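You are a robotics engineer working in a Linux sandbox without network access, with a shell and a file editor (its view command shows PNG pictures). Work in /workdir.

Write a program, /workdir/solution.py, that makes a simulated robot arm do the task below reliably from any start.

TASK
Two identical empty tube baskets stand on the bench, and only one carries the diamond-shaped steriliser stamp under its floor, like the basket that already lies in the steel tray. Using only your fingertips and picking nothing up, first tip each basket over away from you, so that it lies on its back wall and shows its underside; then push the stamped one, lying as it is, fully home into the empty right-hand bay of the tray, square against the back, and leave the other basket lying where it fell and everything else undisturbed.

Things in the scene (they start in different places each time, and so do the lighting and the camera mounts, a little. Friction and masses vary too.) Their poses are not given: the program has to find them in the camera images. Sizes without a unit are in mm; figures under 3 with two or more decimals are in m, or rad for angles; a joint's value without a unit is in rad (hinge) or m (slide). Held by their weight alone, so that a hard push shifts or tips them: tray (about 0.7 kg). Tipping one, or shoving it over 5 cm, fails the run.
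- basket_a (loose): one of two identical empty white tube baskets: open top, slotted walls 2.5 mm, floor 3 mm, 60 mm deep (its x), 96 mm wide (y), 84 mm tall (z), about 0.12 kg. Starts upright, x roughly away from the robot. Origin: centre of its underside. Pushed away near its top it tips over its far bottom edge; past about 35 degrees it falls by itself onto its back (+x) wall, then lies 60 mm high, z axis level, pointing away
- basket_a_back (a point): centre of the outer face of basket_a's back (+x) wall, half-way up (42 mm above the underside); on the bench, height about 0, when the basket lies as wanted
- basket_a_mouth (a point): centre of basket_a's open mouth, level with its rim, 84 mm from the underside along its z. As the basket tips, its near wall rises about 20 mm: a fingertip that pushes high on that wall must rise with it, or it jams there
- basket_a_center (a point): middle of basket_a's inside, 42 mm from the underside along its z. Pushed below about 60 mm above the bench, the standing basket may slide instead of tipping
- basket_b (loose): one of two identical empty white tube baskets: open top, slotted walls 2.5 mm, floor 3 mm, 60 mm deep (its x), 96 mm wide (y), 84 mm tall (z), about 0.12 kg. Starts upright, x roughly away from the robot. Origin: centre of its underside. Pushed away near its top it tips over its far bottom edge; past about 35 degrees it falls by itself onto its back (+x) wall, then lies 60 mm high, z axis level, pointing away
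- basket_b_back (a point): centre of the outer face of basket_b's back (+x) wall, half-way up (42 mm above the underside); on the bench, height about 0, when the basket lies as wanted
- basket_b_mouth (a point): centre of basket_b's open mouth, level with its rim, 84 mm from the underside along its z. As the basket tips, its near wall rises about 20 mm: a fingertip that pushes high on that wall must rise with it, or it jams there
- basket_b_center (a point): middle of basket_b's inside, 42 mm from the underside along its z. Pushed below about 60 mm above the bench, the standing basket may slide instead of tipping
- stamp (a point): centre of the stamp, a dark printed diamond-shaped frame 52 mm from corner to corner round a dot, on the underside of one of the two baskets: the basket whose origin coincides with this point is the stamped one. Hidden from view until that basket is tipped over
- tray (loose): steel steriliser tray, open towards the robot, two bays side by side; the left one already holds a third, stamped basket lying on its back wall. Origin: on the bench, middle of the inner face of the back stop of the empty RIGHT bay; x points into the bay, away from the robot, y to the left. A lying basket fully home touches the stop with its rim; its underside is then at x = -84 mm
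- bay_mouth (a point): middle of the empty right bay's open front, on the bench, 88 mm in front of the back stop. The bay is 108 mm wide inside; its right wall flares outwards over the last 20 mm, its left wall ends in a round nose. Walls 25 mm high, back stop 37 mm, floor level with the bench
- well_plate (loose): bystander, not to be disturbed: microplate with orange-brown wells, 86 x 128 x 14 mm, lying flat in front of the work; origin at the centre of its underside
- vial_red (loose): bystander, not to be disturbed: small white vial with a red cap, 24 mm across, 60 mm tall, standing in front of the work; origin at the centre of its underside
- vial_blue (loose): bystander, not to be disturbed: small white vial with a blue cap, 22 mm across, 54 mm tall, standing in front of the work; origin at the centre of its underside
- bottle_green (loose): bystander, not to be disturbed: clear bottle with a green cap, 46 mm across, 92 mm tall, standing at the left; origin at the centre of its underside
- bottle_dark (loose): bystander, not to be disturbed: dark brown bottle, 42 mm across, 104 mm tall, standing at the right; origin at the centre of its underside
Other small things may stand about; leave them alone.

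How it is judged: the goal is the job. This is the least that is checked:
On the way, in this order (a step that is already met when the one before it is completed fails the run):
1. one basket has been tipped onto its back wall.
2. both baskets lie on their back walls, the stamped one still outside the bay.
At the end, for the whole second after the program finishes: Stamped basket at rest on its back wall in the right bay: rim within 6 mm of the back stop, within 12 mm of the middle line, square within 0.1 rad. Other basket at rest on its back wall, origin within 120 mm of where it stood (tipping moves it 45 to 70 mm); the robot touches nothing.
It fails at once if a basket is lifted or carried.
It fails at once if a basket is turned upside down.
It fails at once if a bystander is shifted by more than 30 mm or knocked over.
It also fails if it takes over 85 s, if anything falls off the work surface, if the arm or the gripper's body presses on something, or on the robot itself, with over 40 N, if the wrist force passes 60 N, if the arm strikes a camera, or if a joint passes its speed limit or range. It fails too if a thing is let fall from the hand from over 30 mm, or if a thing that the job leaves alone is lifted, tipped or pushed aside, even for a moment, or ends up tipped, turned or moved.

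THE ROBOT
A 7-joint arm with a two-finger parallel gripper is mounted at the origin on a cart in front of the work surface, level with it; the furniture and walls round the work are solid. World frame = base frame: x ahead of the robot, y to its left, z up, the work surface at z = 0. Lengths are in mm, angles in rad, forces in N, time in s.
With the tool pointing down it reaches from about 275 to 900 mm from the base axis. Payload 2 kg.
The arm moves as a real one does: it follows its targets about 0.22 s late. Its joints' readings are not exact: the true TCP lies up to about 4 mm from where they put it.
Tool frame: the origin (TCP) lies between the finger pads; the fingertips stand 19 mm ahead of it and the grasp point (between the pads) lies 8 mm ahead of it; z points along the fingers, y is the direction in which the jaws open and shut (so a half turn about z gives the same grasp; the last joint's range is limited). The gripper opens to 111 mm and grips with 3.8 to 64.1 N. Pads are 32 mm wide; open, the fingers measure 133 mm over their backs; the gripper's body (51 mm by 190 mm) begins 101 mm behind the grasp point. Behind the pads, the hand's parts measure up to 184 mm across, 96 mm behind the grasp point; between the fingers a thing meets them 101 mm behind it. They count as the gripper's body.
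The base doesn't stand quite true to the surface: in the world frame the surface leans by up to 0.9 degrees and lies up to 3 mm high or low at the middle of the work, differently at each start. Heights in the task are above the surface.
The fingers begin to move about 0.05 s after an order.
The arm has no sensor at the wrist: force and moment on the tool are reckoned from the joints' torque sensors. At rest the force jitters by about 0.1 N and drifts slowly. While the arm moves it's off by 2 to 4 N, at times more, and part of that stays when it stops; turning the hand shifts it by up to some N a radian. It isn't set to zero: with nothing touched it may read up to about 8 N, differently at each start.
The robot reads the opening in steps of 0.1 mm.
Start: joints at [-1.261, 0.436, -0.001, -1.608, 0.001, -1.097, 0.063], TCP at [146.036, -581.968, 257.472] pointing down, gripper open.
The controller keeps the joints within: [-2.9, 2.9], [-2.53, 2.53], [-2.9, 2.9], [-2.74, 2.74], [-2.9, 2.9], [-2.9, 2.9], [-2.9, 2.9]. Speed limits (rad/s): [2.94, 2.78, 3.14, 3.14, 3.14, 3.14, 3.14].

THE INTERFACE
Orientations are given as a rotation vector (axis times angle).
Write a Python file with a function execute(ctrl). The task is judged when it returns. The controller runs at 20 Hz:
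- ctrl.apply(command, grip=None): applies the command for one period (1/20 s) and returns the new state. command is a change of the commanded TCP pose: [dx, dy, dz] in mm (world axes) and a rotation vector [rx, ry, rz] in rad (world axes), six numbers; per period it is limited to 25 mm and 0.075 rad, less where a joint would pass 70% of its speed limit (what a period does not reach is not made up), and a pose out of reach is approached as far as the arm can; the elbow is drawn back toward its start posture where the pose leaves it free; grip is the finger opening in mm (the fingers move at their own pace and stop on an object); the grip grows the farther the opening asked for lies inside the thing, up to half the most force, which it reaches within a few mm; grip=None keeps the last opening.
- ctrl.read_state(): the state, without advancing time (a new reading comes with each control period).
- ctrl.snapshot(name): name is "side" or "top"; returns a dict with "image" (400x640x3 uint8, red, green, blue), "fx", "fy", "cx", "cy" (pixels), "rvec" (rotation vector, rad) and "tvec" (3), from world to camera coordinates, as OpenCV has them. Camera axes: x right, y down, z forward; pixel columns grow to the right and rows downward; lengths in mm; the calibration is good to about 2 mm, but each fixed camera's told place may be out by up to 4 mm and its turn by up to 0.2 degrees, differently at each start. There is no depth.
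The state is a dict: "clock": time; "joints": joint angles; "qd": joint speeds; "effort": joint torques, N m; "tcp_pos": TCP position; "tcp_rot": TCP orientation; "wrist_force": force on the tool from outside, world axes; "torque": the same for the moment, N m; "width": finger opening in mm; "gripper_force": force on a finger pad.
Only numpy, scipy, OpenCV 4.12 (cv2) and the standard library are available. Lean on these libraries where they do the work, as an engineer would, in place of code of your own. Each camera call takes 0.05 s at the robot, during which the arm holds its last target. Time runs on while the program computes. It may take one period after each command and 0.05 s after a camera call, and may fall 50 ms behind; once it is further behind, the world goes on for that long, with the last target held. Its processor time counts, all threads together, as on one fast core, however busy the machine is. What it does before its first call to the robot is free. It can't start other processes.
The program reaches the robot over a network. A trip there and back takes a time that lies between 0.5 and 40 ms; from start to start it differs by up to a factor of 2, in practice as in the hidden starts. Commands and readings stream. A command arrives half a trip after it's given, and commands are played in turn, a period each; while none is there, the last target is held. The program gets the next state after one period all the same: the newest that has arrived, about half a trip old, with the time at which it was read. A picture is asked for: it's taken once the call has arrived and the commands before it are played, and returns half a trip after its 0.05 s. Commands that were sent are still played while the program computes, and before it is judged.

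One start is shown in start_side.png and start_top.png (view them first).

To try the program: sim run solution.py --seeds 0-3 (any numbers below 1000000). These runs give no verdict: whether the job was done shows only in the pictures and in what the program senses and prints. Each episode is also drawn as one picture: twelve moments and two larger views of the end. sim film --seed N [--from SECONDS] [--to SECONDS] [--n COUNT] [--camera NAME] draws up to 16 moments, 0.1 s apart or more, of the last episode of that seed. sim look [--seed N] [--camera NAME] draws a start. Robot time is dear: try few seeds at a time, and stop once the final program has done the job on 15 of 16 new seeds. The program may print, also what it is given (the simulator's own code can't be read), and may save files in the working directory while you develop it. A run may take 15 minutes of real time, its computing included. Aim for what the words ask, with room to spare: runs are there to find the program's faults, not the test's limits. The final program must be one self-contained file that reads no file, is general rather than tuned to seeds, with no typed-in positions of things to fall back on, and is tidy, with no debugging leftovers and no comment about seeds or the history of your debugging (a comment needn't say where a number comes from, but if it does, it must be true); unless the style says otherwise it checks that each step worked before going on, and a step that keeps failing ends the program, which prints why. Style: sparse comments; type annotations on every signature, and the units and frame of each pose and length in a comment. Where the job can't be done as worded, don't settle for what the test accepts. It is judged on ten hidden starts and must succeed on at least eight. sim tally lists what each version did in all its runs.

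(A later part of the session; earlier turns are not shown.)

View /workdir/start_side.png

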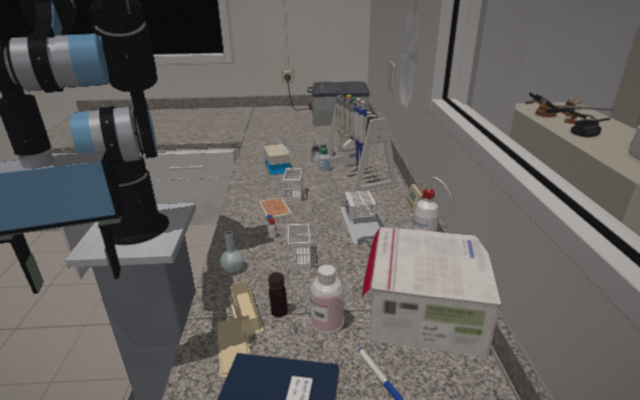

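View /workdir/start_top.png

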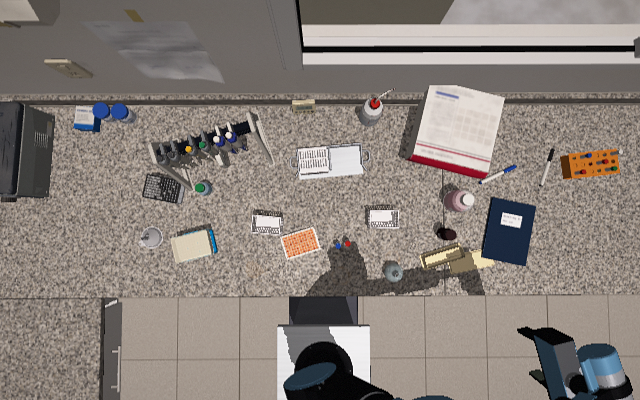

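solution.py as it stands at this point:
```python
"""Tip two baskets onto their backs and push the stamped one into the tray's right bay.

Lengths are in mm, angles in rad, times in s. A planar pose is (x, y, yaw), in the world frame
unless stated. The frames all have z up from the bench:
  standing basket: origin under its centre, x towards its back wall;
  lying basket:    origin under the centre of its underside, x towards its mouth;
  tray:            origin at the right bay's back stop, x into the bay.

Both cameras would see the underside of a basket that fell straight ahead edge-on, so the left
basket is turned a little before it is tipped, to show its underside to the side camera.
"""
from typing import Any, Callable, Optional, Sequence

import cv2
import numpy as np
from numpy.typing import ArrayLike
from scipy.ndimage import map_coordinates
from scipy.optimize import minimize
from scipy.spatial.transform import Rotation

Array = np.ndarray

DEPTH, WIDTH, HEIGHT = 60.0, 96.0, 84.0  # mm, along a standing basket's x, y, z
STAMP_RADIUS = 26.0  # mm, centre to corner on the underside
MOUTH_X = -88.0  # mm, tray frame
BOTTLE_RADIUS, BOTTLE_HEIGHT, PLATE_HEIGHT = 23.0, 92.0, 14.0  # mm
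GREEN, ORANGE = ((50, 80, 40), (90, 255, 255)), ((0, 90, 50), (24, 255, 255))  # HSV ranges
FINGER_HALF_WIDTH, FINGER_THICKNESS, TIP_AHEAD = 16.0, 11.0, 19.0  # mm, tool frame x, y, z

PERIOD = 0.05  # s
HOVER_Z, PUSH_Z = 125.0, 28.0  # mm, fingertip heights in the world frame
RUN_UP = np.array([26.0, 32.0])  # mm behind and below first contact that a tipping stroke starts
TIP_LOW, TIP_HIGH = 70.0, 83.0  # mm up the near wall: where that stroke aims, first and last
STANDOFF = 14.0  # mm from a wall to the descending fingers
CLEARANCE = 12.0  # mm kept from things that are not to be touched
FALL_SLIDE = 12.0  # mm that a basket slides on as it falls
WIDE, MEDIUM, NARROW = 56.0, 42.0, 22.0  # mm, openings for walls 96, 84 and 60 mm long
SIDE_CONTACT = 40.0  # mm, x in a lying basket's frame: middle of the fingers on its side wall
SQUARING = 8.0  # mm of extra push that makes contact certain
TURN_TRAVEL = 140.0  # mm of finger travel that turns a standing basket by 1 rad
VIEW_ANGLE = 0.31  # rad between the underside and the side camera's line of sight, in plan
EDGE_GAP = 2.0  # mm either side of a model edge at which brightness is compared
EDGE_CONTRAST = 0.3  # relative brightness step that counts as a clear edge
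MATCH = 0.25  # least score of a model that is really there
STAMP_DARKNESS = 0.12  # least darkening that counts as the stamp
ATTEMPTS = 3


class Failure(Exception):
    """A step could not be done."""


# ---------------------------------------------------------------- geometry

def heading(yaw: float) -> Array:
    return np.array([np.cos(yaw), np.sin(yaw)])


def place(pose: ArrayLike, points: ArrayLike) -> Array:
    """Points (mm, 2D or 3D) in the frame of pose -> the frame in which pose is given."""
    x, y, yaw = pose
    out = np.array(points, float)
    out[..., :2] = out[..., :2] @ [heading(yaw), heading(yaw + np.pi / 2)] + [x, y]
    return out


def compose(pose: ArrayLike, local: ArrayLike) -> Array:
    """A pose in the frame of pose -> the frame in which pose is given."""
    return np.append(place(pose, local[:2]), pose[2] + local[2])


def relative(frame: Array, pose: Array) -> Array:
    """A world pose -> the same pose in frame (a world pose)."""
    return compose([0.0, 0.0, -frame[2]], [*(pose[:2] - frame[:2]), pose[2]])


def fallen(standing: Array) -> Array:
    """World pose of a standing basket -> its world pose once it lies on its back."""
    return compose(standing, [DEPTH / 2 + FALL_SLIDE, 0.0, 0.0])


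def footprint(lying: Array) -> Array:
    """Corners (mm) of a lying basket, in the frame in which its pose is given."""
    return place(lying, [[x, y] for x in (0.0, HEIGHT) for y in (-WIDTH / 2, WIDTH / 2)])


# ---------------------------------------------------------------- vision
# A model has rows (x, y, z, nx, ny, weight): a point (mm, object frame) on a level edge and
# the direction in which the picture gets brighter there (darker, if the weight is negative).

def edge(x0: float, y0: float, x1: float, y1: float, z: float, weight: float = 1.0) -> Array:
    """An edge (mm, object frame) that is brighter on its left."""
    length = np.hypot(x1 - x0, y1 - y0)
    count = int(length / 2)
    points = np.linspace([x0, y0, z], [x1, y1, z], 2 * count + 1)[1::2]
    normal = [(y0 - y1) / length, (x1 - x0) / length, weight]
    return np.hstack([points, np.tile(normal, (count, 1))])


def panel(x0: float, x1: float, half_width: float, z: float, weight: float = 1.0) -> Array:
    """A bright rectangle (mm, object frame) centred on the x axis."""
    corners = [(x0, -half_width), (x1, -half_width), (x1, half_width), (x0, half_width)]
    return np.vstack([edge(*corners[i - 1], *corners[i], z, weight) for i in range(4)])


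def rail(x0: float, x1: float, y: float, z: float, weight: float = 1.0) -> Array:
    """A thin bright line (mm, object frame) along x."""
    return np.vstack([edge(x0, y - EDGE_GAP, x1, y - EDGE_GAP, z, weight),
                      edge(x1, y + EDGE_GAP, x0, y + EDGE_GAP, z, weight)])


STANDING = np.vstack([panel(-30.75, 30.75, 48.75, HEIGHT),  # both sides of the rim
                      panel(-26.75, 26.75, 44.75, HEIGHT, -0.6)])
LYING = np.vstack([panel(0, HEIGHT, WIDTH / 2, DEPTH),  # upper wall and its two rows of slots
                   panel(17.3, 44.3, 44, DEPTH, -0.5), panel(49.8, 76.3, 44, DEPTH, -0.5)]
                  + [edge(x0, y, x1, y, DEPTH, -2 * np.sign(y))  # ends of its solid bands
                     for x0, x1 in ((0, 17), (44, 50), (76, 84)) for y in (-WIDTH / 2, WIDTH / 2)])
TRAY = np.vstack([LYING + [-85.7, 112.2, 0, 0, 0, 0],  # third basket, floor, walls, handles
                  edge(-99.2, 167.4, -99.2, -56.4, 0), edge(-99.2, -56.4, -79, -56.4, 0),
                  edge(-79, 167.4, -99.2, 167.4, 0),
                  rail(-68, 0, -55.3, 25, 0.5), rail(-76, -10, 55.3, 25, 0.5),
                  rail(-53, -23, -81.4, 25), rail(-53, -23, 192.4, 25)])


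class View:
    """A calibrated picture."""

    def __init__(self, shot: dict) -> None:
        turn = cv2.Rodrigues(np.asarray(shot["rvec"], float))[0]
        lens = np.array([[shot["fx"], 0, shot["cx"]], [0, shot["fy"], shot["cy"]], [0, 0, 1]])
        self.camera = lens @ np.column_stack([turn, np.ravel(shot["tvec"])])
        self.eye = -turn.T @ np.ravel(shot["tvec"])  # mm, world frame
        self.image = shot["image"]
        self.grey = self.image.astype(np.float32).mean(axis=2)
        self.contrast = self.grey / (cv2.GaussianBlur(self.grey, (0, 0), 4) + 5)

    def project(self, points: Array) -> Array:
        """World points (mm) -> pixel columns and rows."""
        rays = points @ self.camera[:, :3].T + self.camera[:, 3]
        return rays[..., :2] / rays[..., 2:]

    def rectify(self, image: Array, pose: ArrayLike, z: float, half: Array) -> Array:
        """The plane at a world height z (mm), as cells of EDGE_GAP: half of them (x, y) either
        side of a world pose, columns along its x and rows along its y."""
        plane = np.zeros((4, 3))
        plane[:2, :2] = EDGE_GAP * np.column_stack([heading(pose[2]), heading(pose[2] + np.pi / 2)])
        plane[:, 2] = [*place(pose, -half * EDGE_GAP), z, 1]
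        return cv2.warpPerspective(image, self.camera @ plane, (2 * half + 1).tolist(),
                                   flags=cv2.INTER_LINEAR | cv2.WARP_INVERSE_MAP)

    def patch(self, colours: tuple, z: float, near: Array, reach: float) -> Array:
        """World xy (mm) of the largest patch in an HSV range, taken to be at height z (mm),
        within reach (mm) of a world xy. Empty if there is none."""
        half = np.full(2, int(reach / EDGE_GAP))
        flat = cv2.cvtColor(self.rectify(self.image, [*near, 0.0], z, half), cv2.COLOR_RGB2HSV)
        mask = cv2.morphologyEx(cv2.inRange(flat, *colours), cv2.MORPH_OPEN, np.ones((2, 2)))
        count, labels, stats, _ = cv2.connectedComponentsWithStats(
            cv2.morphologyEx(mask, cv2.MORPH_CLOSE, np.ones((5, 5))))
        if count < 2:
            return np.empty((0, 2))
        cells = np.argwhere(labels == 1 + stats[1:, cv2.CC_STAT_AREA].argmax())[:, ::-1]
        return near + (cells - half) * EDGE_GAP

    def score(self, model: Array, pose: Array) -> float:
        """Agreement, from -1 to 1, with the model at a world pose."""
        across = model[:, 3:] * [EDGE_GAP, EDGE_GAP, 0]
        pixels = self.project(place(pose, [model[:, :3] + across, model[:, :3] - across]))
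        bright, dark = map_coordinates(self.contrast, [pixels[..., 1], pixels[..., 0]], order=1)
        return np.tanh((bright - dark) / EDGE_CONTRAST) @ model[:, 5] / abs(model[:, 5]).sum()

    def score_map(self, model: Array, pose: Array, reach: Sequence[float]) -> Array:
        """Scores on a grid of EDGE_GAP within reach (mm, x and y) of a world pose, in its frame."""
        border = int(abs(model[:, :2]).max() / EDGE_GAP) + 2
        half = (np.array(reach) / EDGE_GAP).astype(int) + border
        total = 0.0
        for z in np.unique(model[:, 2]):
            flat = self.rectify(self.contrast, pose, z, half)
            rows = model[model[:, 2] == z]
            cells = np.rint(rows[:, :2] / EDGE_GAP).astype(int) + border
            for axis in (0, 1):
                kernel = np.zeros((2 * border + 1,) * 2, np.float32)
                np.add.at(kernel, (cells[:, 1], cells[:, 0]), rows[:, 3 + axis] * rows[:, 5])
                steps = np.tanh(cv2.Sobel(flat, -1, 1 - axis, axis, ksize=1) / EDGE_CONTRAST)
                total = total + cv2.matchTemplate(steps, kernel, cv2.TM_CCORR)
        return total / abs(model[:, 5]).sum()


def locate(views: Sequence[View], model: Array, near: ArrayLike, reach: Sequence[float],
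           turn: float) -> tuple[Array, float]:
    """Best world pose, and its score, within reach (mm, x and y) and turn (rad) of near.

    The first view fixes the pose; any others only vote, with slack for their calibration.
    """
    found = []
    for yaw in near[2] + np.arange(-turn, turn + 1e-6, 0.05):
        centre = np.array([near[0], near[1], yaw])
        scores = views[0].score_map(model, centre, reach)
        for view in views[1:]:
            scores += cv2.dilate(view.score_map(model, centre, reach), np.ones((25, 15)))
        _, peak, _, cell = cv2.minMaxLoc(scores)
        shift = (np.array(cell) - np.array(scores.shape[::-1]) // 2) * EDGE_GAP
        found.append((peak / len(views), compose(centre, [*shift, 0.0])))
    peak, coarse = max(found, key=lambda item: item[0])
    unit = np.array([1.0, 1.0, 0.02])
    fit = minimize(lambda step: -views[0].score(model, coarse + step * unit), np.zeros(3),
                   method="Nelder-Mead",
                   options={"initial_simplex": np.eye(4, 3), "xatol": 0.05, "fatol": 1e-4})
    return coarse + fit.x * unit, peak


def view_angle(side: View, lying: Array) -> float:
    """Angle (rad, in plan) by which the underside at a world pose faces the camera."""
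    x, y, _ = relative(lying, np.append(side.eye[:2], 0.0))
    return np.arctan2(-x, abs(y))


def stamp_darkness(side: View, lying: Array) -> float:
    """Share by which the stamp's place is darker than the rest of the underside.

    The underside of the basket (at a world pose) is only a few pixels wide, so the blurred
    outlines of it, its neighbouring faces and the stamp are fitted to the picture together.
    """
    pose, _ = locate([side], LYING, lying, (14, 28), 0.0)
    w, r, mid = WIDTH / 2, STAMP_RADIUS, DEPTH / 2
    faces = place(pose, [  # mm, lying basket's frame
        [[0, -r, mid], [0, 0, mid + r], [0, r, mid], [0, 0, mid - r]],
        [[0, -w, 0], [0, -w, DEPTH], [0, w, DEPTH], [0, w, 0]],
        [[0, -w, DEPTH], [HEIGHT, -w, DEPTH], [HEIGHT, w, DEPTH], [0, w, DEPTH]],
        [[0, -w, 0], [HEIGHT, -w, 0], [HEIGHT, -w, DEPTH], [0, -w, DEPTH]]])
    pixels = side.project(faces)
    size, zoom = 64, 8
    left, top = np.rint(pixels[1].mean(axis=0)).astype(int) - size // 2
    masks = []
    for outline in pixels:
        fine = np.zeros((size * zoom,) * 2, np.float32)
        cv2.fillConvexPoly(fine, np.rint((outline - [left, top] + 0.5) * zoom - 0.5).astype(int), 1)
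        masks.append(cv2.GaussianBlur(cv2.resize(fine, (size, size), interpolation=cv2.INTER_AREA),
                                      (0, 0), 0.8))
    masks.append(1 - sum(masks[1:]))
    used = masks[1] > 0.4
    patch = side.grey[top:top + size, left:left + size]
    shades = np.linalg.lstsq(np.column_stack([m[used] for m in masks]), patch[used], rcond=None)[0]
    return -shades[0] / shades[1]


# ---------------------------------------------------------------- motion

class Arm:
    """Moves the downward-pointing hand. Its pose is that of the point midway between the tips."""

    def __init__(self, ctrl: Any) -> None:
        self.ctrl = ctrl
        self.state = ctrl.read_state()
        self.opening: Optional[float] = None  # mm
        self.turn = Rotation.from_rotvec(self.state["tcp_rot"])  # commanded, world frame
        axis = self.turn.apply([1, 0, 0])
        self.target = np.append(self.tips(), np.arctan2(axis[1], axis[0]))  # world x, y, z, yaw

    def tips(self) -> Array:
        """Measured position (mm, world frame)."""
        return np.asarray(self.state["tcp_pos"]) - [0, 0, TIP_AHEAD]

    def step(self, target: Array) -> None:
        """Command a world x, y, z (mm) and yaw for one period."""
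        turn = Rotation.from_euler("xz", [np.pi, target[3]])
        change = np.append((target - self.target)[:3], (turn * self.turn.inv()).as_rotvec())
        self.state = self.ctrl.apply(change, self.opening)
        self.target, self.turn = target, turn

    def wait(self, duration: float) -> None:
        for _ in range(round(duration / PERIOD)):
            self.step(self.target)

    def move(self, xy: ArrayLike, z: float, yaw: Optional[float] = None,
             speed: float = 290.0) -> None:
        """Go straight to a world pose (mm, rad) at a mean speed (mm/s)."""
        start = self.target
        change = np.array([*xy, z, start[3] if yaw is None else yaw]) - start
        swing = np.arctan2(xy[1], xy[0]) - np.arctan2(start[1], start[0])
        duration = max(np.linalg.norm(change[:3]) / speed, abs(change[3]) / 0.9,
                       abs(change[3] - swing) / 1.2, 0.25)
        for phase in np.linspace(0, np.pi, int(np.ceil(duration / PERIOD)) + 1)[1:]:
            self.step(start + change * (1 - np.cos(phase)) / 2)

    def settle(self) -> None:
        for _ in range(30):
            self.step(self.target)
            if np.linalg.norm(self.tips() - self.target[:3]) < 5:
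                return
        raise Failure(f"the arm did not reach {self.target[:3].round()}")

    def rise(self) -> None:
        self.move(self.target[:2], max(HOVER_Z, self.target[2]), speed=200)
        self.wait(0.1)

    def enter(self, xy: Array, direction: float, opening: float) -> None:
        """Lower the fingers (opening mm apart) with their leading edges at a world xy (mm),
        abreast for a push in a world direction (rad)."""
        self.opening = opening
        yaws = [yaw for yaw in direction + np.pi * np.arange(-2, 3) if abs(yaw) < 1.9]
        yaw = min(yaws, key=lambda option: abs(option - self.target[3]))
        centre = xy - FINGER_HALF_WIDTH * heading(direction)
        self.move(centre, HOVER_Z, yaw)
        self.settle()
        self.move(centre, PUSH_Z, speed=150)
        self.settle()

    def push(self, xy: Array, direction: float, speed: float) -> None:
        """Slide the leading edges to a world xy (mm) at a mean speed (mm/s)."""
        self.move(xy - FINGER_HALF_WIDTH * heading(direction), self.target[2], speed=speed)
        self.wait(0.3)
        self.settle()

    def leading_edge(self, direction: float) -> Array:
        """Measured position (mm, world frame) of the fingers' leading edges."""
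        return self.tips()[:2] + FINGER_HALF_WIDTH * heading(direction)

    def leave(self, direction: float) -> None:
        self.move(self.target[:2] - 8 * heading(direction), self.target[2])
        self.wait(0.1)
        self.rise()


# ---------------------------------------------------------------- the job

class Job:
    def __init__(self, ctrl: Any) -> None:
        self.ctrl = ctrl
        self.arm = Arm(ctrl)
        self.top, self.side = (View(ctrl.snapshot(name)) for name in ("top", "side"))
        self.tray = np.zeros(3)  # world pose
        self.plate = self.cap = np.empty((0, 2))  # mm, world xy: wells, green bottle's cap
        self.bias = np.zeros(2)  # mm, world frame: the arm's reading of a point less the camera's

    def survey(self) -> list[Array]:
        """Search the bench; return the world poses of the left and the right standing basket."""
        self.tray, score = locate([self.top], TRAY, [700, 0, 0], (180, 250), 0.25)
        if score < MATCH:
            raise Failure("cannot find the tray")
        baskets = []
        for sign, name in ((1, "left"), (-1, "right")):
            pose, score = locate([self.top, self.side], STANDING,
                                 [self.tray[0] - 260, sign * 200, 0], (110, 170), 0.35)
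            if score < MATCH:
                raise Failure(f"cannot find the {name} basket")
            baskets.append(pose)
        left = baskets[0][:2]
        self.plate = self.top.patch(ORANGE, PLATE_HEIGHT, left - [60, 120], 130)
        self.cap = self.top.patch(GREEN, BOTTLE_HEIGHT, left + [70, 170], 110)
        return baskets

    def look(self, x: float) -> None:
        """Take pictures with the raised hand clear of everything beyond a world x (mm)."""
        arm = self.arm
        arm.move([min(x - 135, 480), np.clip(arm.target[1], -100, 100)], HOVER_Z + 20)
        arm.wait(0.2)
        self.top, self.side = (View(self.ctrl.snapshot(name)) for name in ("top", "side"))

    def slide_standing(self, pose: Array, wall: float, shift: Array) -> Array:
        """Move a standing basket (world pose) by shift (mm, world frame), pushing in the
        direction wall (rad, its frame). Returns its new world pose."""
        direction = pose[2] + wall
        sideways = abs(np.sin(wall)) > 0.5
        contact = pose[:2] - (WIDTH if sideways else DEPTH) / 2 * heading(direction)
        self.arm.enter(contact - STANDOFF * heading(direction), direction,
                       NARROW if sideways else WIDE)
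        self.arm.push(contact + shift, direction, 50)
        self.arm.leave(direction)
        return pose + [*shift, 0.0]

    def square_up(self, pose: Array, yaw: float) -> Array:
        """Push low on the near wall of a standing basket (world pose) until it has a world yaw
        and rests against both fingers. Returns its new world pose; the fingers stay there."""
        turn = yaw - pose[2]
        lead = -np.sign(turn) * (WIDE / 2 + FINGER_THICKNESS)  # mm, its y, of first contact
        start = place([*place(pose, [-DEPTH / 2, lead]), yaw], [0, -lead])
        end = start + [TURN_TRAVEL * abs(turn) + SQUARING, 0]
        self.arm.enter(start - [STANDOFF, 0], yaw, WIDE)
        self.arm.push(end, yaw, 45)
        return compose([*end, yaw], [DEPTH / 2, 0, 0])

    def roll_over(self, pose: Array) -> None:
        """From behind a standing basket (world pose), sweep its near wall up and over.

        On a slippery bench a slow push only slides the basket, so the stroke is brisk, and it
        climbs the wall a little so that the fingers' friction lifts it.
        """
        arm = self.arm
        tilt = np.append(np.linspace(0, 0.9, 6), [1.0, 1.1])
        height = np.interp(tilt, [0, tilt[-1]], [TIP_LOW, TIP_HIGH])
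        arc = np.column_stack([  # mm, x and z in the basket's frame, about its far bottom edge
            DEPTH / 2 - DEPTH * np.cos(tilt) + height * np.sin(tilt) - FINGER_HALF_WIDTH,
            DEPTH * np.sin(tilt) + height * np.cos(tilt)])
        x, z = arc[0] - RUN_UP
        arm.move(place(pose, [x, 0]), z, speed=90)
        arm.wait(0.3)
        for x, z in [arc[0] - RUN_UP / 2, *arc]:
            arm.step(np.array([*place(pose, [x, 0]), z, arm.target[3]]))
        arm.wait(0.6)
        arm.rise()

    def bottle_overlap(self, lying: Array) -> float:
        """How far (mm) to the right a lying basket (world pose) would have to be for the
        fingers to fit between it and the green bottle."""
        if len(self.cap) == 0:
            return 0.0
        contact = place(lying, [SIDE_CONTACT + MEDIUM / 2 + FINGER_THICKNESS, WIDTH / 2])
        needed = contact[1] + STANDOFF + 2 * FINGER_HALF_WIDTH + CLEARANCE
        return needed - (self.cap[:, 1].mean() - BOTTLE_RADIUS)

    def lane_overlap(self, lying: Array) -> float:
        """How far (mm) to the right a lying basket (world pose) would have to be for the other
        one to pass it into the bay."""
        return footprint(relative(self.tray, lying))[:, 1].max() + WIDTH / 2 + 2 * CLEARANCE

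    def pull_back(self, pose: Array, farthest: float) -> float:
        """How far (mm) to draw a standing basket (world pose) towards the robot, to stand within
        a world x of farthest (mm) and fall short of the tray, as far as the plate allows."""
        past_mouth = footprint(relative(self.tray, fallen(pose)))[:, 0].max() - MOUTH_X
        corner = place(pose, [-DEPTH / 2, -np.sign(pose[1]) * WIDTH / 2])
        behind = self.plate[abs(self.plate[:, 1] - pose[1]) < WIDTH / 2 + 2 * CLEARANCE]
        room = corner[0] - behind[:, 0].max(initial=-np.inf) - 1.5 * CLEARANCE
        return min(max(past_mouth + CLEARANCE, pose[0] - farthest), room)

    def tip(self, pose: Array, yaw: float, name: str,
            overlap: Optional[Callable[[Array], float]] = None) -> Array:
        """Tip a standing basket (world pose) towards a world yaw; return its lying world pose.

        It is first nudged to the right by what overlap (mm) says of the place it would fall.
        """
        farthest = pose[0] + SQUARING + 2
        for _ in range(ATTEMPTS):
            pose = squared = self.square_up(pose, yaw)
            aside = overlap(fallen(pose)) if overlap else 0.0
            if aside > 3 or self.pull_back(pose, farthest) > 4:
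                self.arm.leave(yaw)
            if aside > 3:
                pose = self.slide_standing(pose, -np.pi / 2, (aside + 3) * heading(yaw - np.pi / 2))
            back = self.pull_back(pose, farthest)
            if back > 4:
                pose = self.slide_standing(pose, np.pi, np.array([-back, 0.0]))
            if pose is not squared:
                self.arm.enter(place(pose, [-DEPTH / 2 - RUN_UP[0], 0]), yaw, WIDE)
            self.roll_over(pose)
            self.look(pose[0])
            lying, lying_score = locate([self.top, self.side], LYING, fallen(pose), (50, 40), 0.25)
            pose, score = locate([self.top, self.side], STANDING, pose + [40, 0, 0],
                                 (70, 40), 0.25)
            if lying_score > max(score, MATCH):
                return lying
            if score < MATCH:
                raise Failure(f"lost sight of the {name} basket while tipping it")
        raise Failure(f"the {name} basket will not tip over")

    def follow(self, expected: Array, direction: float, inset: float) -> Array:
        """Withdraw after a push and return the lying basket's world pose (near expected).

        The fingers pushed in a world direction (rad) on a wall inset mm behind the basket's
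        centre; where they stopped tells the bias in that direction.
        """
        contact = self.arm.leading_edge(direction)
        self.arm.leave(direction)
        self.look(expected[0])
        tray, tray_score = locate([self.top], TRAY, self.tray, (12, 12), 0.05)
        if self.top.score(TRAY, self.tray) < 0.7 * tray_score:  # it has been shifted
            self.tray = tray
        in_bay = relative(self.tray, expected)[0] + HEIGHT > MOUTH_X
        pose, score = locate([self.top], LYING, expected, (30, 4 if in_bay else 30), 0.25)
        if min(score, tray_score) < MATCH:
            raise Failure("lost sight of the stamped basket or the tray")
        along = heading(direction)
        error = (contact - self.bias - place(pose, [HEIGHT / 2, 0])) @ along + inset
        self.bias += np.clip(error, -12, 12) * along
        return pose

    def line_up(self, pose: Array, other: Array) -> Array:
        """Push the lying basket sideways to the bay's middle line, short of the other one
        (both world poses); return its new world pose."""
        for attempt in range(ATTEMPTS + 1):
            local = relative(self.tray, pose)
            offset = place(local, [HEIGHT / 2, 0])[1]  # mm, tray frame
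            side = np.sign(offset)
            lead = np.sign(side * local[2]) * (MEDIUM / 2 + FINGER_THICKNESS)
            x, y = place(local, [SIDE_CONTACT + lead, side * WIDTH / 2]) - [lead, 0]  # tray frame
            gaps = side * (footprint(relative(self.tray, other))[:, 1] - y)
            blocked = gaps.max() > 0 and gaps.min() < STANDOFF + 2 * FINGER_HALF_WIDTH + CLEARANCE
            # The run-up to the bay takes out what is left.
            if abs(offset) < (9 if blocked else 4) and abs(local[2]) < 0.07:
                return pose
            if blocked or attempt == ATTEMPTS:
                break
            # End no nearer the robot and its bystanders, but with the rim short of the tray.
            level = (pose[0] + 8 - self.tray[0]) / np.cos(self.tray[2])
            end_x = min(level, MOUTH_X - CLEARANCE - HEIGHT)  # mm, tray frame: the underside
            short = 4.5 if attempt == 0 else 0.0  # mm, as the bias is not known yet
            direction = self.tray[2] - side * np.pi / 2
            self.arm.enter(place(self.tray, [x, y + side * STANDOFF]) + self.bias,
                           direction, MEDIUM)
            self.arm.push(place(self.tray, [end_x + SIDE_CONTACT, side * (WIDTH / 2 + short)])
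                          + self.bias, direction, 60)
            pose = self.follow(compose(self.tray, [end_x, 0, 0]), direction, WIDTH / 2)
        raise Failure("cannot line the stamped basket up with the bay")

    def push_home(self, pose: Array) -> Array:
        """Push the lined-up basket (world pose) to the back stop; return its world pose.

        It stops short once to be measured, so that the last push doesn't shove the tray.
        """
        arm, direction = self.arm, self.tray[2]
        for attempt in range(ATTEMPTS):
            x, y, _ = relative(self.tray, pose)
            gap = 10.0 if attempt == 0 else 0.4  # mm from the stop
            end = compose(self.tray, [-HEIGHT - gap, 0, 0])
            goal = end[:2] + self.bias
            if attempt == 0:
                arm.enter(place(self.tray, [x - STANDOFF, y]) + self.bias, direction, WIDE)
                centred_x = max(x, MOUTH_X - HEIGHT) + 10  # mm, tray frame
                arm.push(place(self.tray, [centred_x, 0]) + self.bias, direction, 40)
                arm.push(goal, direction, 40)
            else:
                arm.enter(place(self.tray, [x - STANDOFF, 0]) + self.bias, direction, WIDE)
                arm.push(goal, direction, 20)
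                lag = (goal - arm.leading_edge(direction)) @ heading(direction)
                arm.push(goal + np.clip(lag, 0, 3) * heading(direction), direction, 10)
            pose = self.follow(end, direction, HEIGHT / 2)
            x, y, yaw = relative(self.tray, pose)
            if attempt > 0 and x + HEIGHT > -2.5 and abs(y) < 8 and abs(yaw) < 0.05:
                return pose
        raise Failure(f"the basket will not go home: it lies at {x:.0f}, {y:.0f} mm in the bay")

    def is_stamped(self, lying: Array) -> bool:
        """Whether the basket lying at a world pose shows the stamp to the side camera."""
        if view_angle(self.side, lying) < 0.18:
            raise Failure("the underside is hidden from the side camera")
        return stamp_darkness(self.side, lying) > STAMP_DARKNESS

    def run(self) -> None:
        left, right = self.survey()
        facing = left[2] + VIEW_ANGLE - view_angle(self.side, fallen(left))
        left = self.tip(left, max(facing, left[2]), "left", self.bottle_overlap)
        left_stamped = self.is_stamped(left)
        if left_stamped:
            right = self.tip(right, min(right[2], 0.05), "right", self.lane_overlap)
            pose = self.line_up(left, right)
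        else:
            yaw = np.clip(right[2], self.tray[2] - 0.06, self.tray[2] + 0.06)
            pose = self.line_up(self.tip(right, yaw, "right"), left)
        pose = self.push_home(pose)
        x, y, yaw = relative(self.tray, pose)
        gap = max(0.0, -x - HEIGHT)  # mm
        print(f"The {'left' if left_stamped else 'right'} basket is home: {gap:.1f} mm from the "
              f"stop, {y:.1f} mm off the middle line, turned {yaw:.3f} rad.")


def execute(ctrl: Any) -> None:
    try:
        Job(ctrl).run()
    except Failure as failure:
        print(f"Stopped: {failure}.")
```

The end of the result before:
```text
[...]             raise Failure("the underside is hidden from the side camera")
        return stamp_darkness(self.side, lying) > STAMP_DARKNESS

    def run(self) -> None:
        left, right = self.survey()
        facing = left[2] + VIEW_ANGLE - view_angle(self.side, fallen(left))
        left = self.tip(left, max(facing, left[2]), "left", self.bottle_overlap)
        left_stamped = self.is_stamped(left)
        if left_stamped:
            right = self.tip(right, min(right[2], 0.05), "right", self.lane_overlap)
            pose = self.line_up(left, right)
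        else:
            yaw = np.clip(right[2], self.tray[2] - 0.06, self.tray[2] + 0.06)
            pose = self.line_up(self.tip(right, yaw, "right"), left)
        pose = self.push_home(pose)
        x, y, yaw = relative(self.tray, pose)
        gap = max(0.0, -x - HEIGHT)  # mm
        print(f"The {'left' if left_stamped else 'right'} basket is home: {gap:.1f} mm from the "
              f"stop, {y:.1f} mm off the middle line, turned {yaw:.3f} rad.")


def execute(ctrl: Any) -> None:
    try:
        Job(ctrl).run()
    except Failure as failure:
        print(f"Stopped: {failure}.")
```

```bash
cd /workdir; python3 - <<'E'
s=open('solution.py').read()
def rep(a,b):
    global s
    assert s.count(a)==1,a
    s=s.replace(a,b)
rep("STAMP_DARKNESS = 0.12","STAMP_DARKNESS = 0.13")
rep("            # The run-up to the bay takes out what is left.\n","            # A small offset is taken out on the way into the bay.\n")
rep("[:, 1] - y)\n","[:, 1] - y)  # mm, tray y\n")
rep("/ np.cos(self.tray[2])\n","/ np.cos(self.tray[2])  # mm, tray x\n")
rep("DEPTH) / 2 * heading(direction)\n","DEPTH) / 2 * heading(direction)  # mm, world\n")
rep("yaw], [0, -lead])\n","yaw], [0, -lead])  # mm, world\n")
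rep("+ SQUARING, 0]\n","+ SQUARING, 0]  # mm, world\n")
rep("farthest = pose[0] + SQUARING + 2\n","farthest = pose[0] + SQUARING + 2  # mm, world x\n")
rep("if overlap else 0.0\n","if overlap else 0.0  # mm\n")
rep("back = self.pull_back(pose, farthest)\n","back = self.pull_back(pose, farthest)  # mm\n")
rep("2 * FINGER_HALF_WIDTH + CLEARANCE\n        return needed","2 * FINGER_HALF_WIDTH + CLEARANCE  # mm, world y\n        return needed")
rep(".max() - MOUTH_X\n",".max() - MOUTH_X  # mm\n")
rep("* WIDTH / 2])\n        behind","* WIDTH / 2])  # mm, world\n        behind")
rep("- 1.5 * CLEARANCE\n","- 1.5 * CLEARANCE  # mm\n")
rep("contact = self.arm.leading_edge(direction)\n","contact = self.arm.leading_edge(direction)  # mm, world\n")
rep("@ along + inset\n","@ along + inset  # mm\n")
rep("local = relative(self.tray, pose)\n","local = relative(self.tray, pose)  # tray frame\n")
rep("(MEDIUM / 2 + FINGER_THICKNESS)\n","(MEDIUM / 2 + FINGER_THICKNESS)  # mm, its x\n")
rep("x, y, _ = relative(self.tray, pose)\n","x, y, _ = relative(self.tray, pose)  # mm, tray frame\n")
rep("[-HEIGHT - gap, 0, 0])\n","[-HEIGHT - gap, 0, 0])  # world pose\n")
rep("goal = end[:2] + self.bias\n","goal = end[:2] + self.bias  # mm, world, as the arm reads it\n")
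rep("@ heading(direction)\n                arm.push","@ heading(direction)  # mm\n                arm.push")
rep("centre = xy - FINGER_HALF_WIDTH * heading(direction)\n","centre = xy - FINGER_HALF_WIDTH * heading(direction)  # mm, world\n")
rep("left, right = self.survey()\n","left, right = self.survey()  # world poses\n")
rep("fallen(left))\n","fallen(left))  # world yaw\n")
rep("        x, y, yaw = relative(self.tray, pose)\n        gap","        x, y, yaw = relative(self.tray, pose)  # tray frame\n        gap")
open('solution.py','w').write(s)
E
awk 'length>100' solution.py; sim run solution.py --seeds 5000-5007 | tee f1.txt
```

```text
seed 5000: ran (48.57 s, 0.22 s of it while the program computed)
  peaks (forces smoothed over 0.04 s; joint_speed as a share of its limit): {'wrist_N': 2.45, 'joint_speed': 0.54}
  printed:
    The left basket is home: 0.8 mm from the stop, -0.0 mm off the middle line, turned -0.001 rad.
seed 5001: ran (50.0 s, 0.15 s of it while the program computed)
  peaks (forces smoothed over 0.04 s; joint_speed as a share of its limit): {'wrist_N': 2.46, 'joint_speed': 0.42}
  printed:
    The right basket is home: 0.5 mm from the stop, -1.0 mm off the middle line, turned -0.001 rad.
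seed 5002: ran (57.7 s, 0.28 s of it while the program computed)
  peaks (forces smoothed over 0.04 s; joint_speed as a share of its limit): {'wrist_N': 2.84, 'joint_speed': 0.34}
  printed:
    The left basket is home: 0.7 mm from the stop, -1.2 mm off the middle line, turned 0.008 rad.
seed 5003: ran (54.89 s, 0.13 s of it while the program computed)
  peaks (forces smoothed over 0.04 s; joint_speed as a share of its limit): {'wrist_N': 2.35, 'joint_speed': 0.43}
  printed:
    The right basket is home: 0.6 mm from the stop, -1.2 mm off the middle line, turned 0.011 rad.
seed 5004: ran (50.73 s, 0.21 s of it while the program computed)
  peaks (forces smoothed over 0.04 s; joint_speed as a share of its limit): {'wrist_N': 2.42, 'joint_speed': 0.37}
  printed:
    The right basket is home: 0.7 mm from the stop, -0.2 mm off the middle line, turned 0.012 rad.
seed 5005: ran (55.43 s, 0.18 s of it while the program computed)
  peaks (forces smoothed over 0.04 s; joint_speed as a share of its limit): {'wrist_N': 2.33, 'joint_speed': 0.36}
  printed:
    The right basket is home: 0.3 mm from the stop, 0.3 mm off the middle line, turned -0.010 rad.
seed 5006: ran (51.58 s, 0.2 s of it while the program computed)
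  peaks (forces smoothed over 0.04 s; joint_speed as a share of its limit): {'wrist_N': 2.45, 'joint_speed': 0.36}
  printed:
    The right basket is home: 0.1 mm from the stop, 3.8 mm off the middle line, turned -0.031 rad.
seed 5007: ran (50.19 s, 0.23 s of it while the program computed)
  peaks (forces smoothed over 0.04 s; joint_speed as a share of its limit): {'wrist_N': 2.45, 'joint_speed': 0.37}
  printed:
    The right basket is home: 0.0 mm from the stop, -0.2 mm off the middle line, turned -0.012 rad.
seed 5000 drawn, picture: /workdir/pics/film_34_5000.png
seed 5001 drawn, picture: /workdir/pics/film_34_5001.png
seed 5002 drawn, picture: /workdir/pics/film_34_5002.png
seed 5003 drawn, picture: /workdir/pics/film_34_5003.png
seed 5004 drawn, picture: /workdir/pics/film_34_5004.png
seed 5005 drawn, picture: /workdir/pics/film_34_5005.png
seed 5006 drawn, picture: /workdir/pics/film_34_5006.png
seed 5007 drawn, picture: /workdir/pics/film_34_5007.png
8 run
```

```bash
cd /workdir; cat > ends.py <<'E'
import cv2,numpy as np,sys,re
txt=open(sys.argv[1]).read(); T=[]
for seed,f in re.findall(r'seed (\d+) drawn, picture: (\S+)',txt):
    im=cv2.imread(f); who=re.search(r'seed %s: ran.*?printed:\s+(\w+ \w+)'%seed,txt,re.S)[1]
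    a=cv2.resize(im[825:985,165:465],None,fx=2,fy=2,interpolation=cv2.INTER_CUBIC)
    b=cv2.resize(np.clip(im[840:940,830:950]*1.5,0,255).astype('u1'),(384,320),interpolation=cv2.INTER_CUBIC)
    t=np.hstack([a,b]); cv2.putText(t,seed+' '+who,(5,20),0,.7,(0,255,255),2); T.append(t)
cv2.imwrite('o.png',np.vstack([np.hstack(T[i:i+2]) for i in range(0,len(T),2)]))
E
python3 ends.py f1.txt
```

View /workdir/o.png

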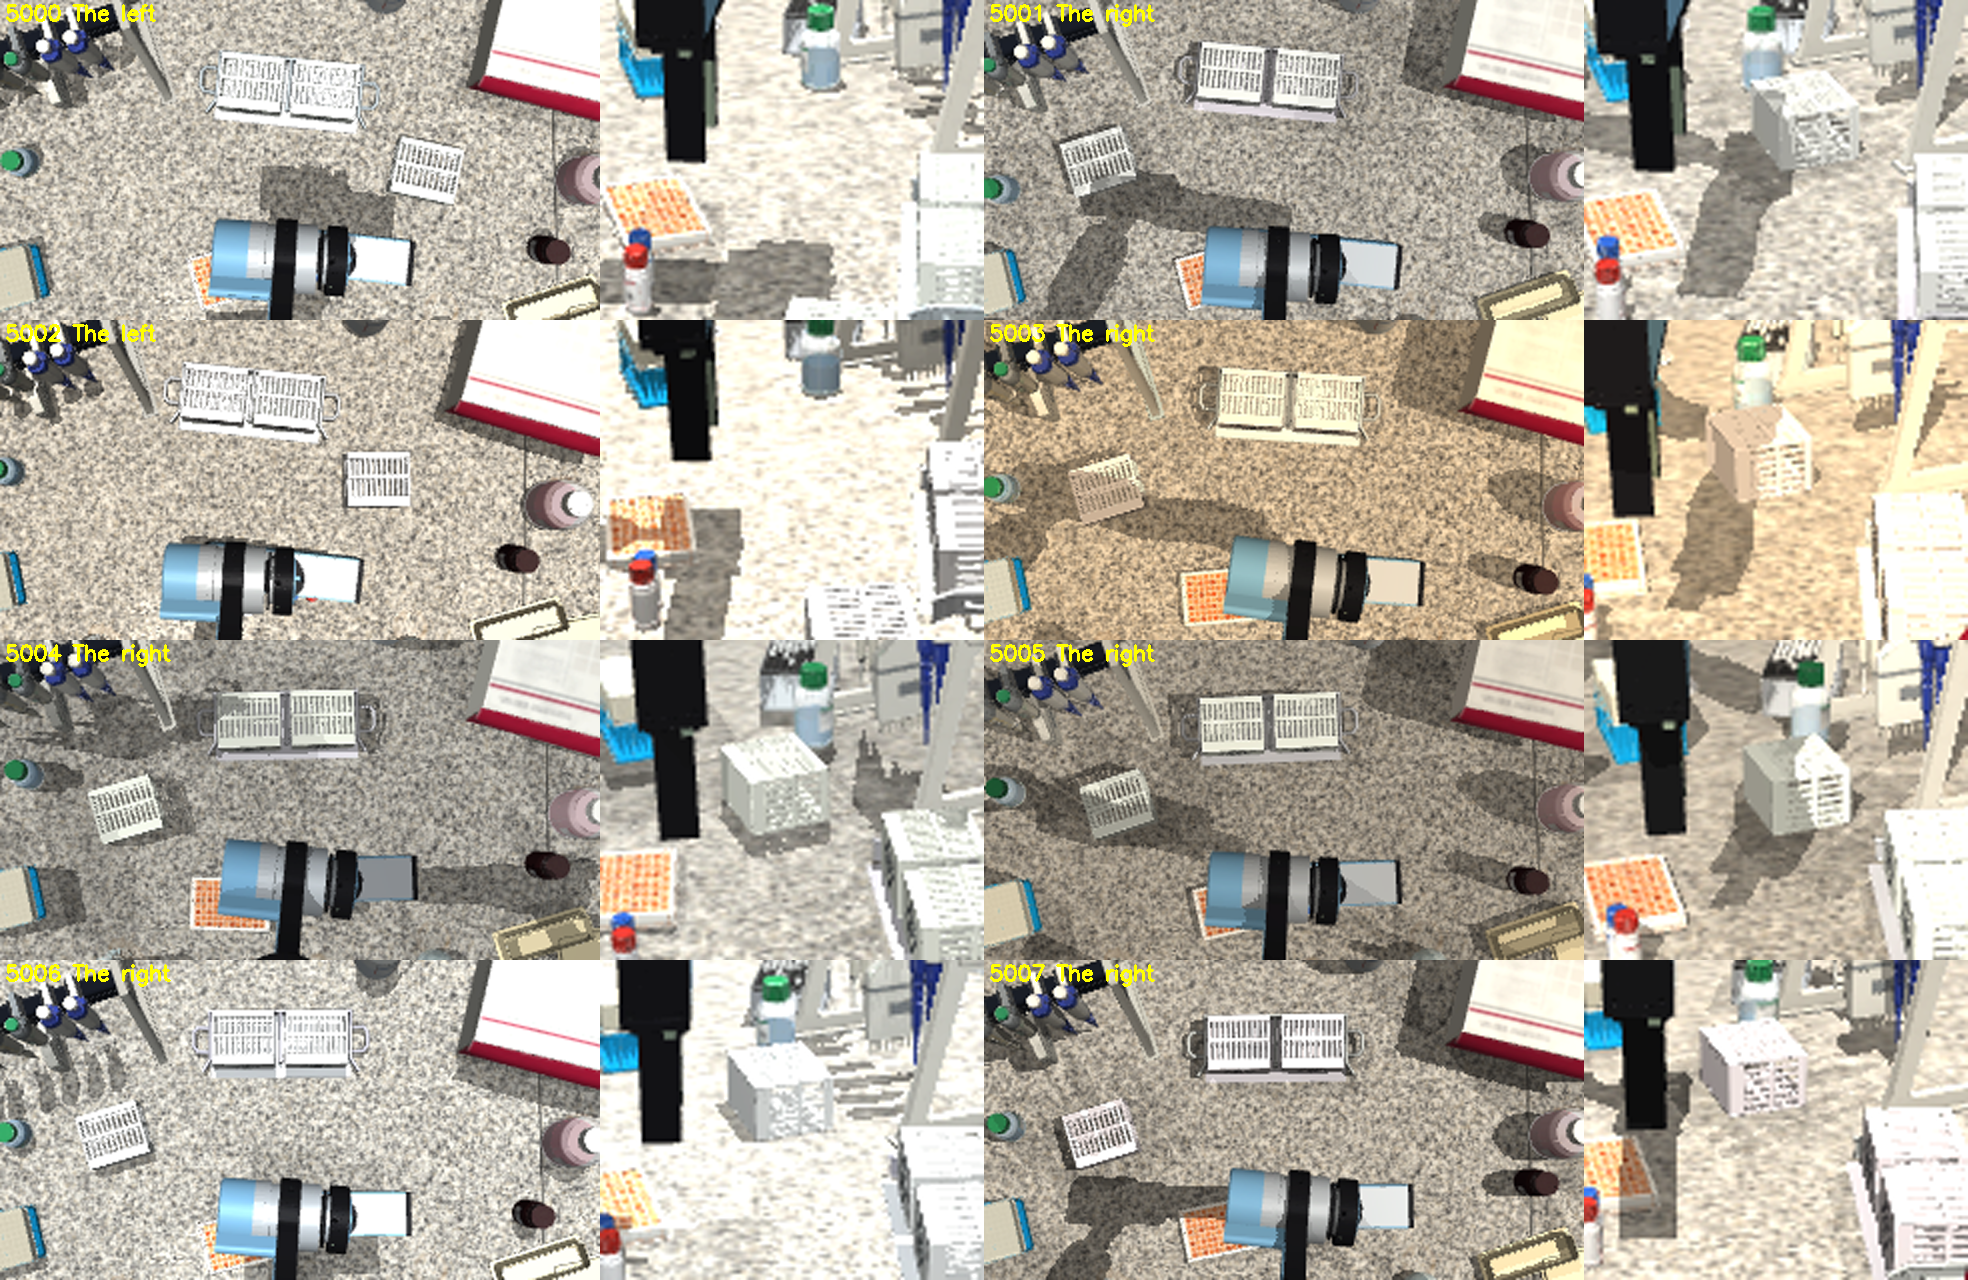

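```bash
cd /workdir; sim run solution.py --seeds 5008-5015 > f2.txt; grep -v drawn f2.txt; python3 ends.py f2.txt; sim tally
```

View /workdir/o.png

```text
seed 5008: ran (57.58 s, 0.21 s of it while the program computed)
  peaks (forces smoothed over 0.04 s; joint_speed as a share of its limit): {'wrist_N': 2.32, 'joint_speed': 0.55}
  printed:
    The left basket is home: 0.3 mm from the stop, -0.1 mm off the middle line, turned -0.006 rad.
seed 5009: ran (55.52 s, 0.21 s of it while the program computed)
  peaks (forces smoothed over 0.04 s; joint_speed as a share of its limit): {'wrist_N': 2.33, 'joint_speed': 0.37}
  printed:
    The right basket is home: 0.0 mm from the stop, 0.2 mm off the middle line, turned 0.004 rad.
seed 5010: ran (54.53 s, 0.2 s of it while the program computed)
  peaks (forces smoothed over 0.04 s; joint_speed as a share of its limit): {'wrist_N': 2.34, 'joint_speed': 0.35}
  printed:
    The left basket is home: 0.8 mm from the stop, -0.1 mm off the middle line, turned 0.001 rad.
seed 5011: ran (54.43 s, 0.24 s of it while the program computed)
  peaks (forces smoothed over 0.04 s; joint_speed as a share of its limit): {'wrist_N': 2.35, 'joint_speed': 0.43}
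  printed:
    The right basket is home: 0.3 mm from the stop, -0.6 mm off the middle line, turned 0.006 rad.
seed 5012: ran (48.68 s, 0.17 s of it while the program computed)
  peaks (forces smoothed over 0.04 s; joint_speed as a share of its limit): {'wrist_N': 2.45, 'joint_speed': 0.55}
  printed:
    The left basket is home: 0.7 mm from the stop, 0.2 mm off the middle line, turned -0.002 rad.
seed 5013: stopped at 32.02 s: the arm or the gripper's body pressed on something with over 40 N (gripper body/arm wrist3 on kit_box_c0) (32.02 s, 0.19 s of it while the program computed)
  peaks (forces smoothed over 0.04 s; joint_speed as a share of its limit): {'wrist_N': 40.8, 'joint_speed': 0.33}
seed 5014: ran (55.65 s, 0.23 s of it while the program computed)
  peaks (forces smoothed over 0.04 s; joint_speed as a share of its limit): {'wrist_N': 2.34, 'joint_speed': 0.34}
  printed:
    The left basket is home: 0.7 mm from the stop, -2.0 mm off the middle line, turned 0.002 rad.
seed 5015: ran (49.38 s, 0.2 s of it while the program computed)
  peaks (forces smoothed over 0.04 s; joint_speed as a share of its limit): {'wrist_N': 2.58, 'joint_speed': 0.43}
  printed:
    The right basket is home: 0.7 mm from the stop, 0.4 mm off the middle line, turned -0.010 rad.
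8 run
version 1, grab.py: 6 runs, on seeds 0-5; peak wrist force 0 N, highest fall 0 mm, largest shift of a thing to be left alone 1 mm
version 2, e1.py: 1 runs, on seeds 3; peak wrist force 2 N, highest fall 2 mm, largest shift of a thing to be left alone 1 mm
version 3, dev.py: 2 runs, on seeds 0-1; peak wrist force 3 N, highest fall 0 mm, largest shift of a thing to be left alone 1 mm
version 4, dev.py: 6 runs, on seeds 106-111; peak wrist force 4 N, highest fall 0 mm, largest shift of a thing to be left alone 1 mm
version 5, e2.py: 2 runs, on seeds 107,111; peak wrist force 2 N, highest fall 2 mm, largest shift of a thing to be left alone 0 mm
version 6, dev.py: 4 runs, on seeds 107-109,111; peak wrist force 2 N, highest fall 1 mm, largest shift of a thing to be left alone 1 mm
version 7, dev.py: 5 runs, on seeds 122-125,132; peak wrist force 2 N, highest fall 0 mm, largest shift of a thing to be left alone 1 mm
version 8, solution.py as it stands: 16 runs, on seeds 5000-5015; peak wrist force 41 N, highest fall 0 mm, largest shift of a thing to be left alone 1 mm
Traceback (most recent call last):
  File "/workdir/ends.py", line 4, in <module>
    im=cv2.imread(f); who=re.search(r'seed %s: ran.*?printed:\s+(\w+ \w+)'%seed,txt,re.S)[1]
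                          ~~~~~~~~~~~~~~~~~~~~~~~~~~~~~~~~~~~~~~~~~~~~~~~~~~~~~~~~~~~~~~~^^^
TypeError: 'NoneType' object is not subscriptable
```

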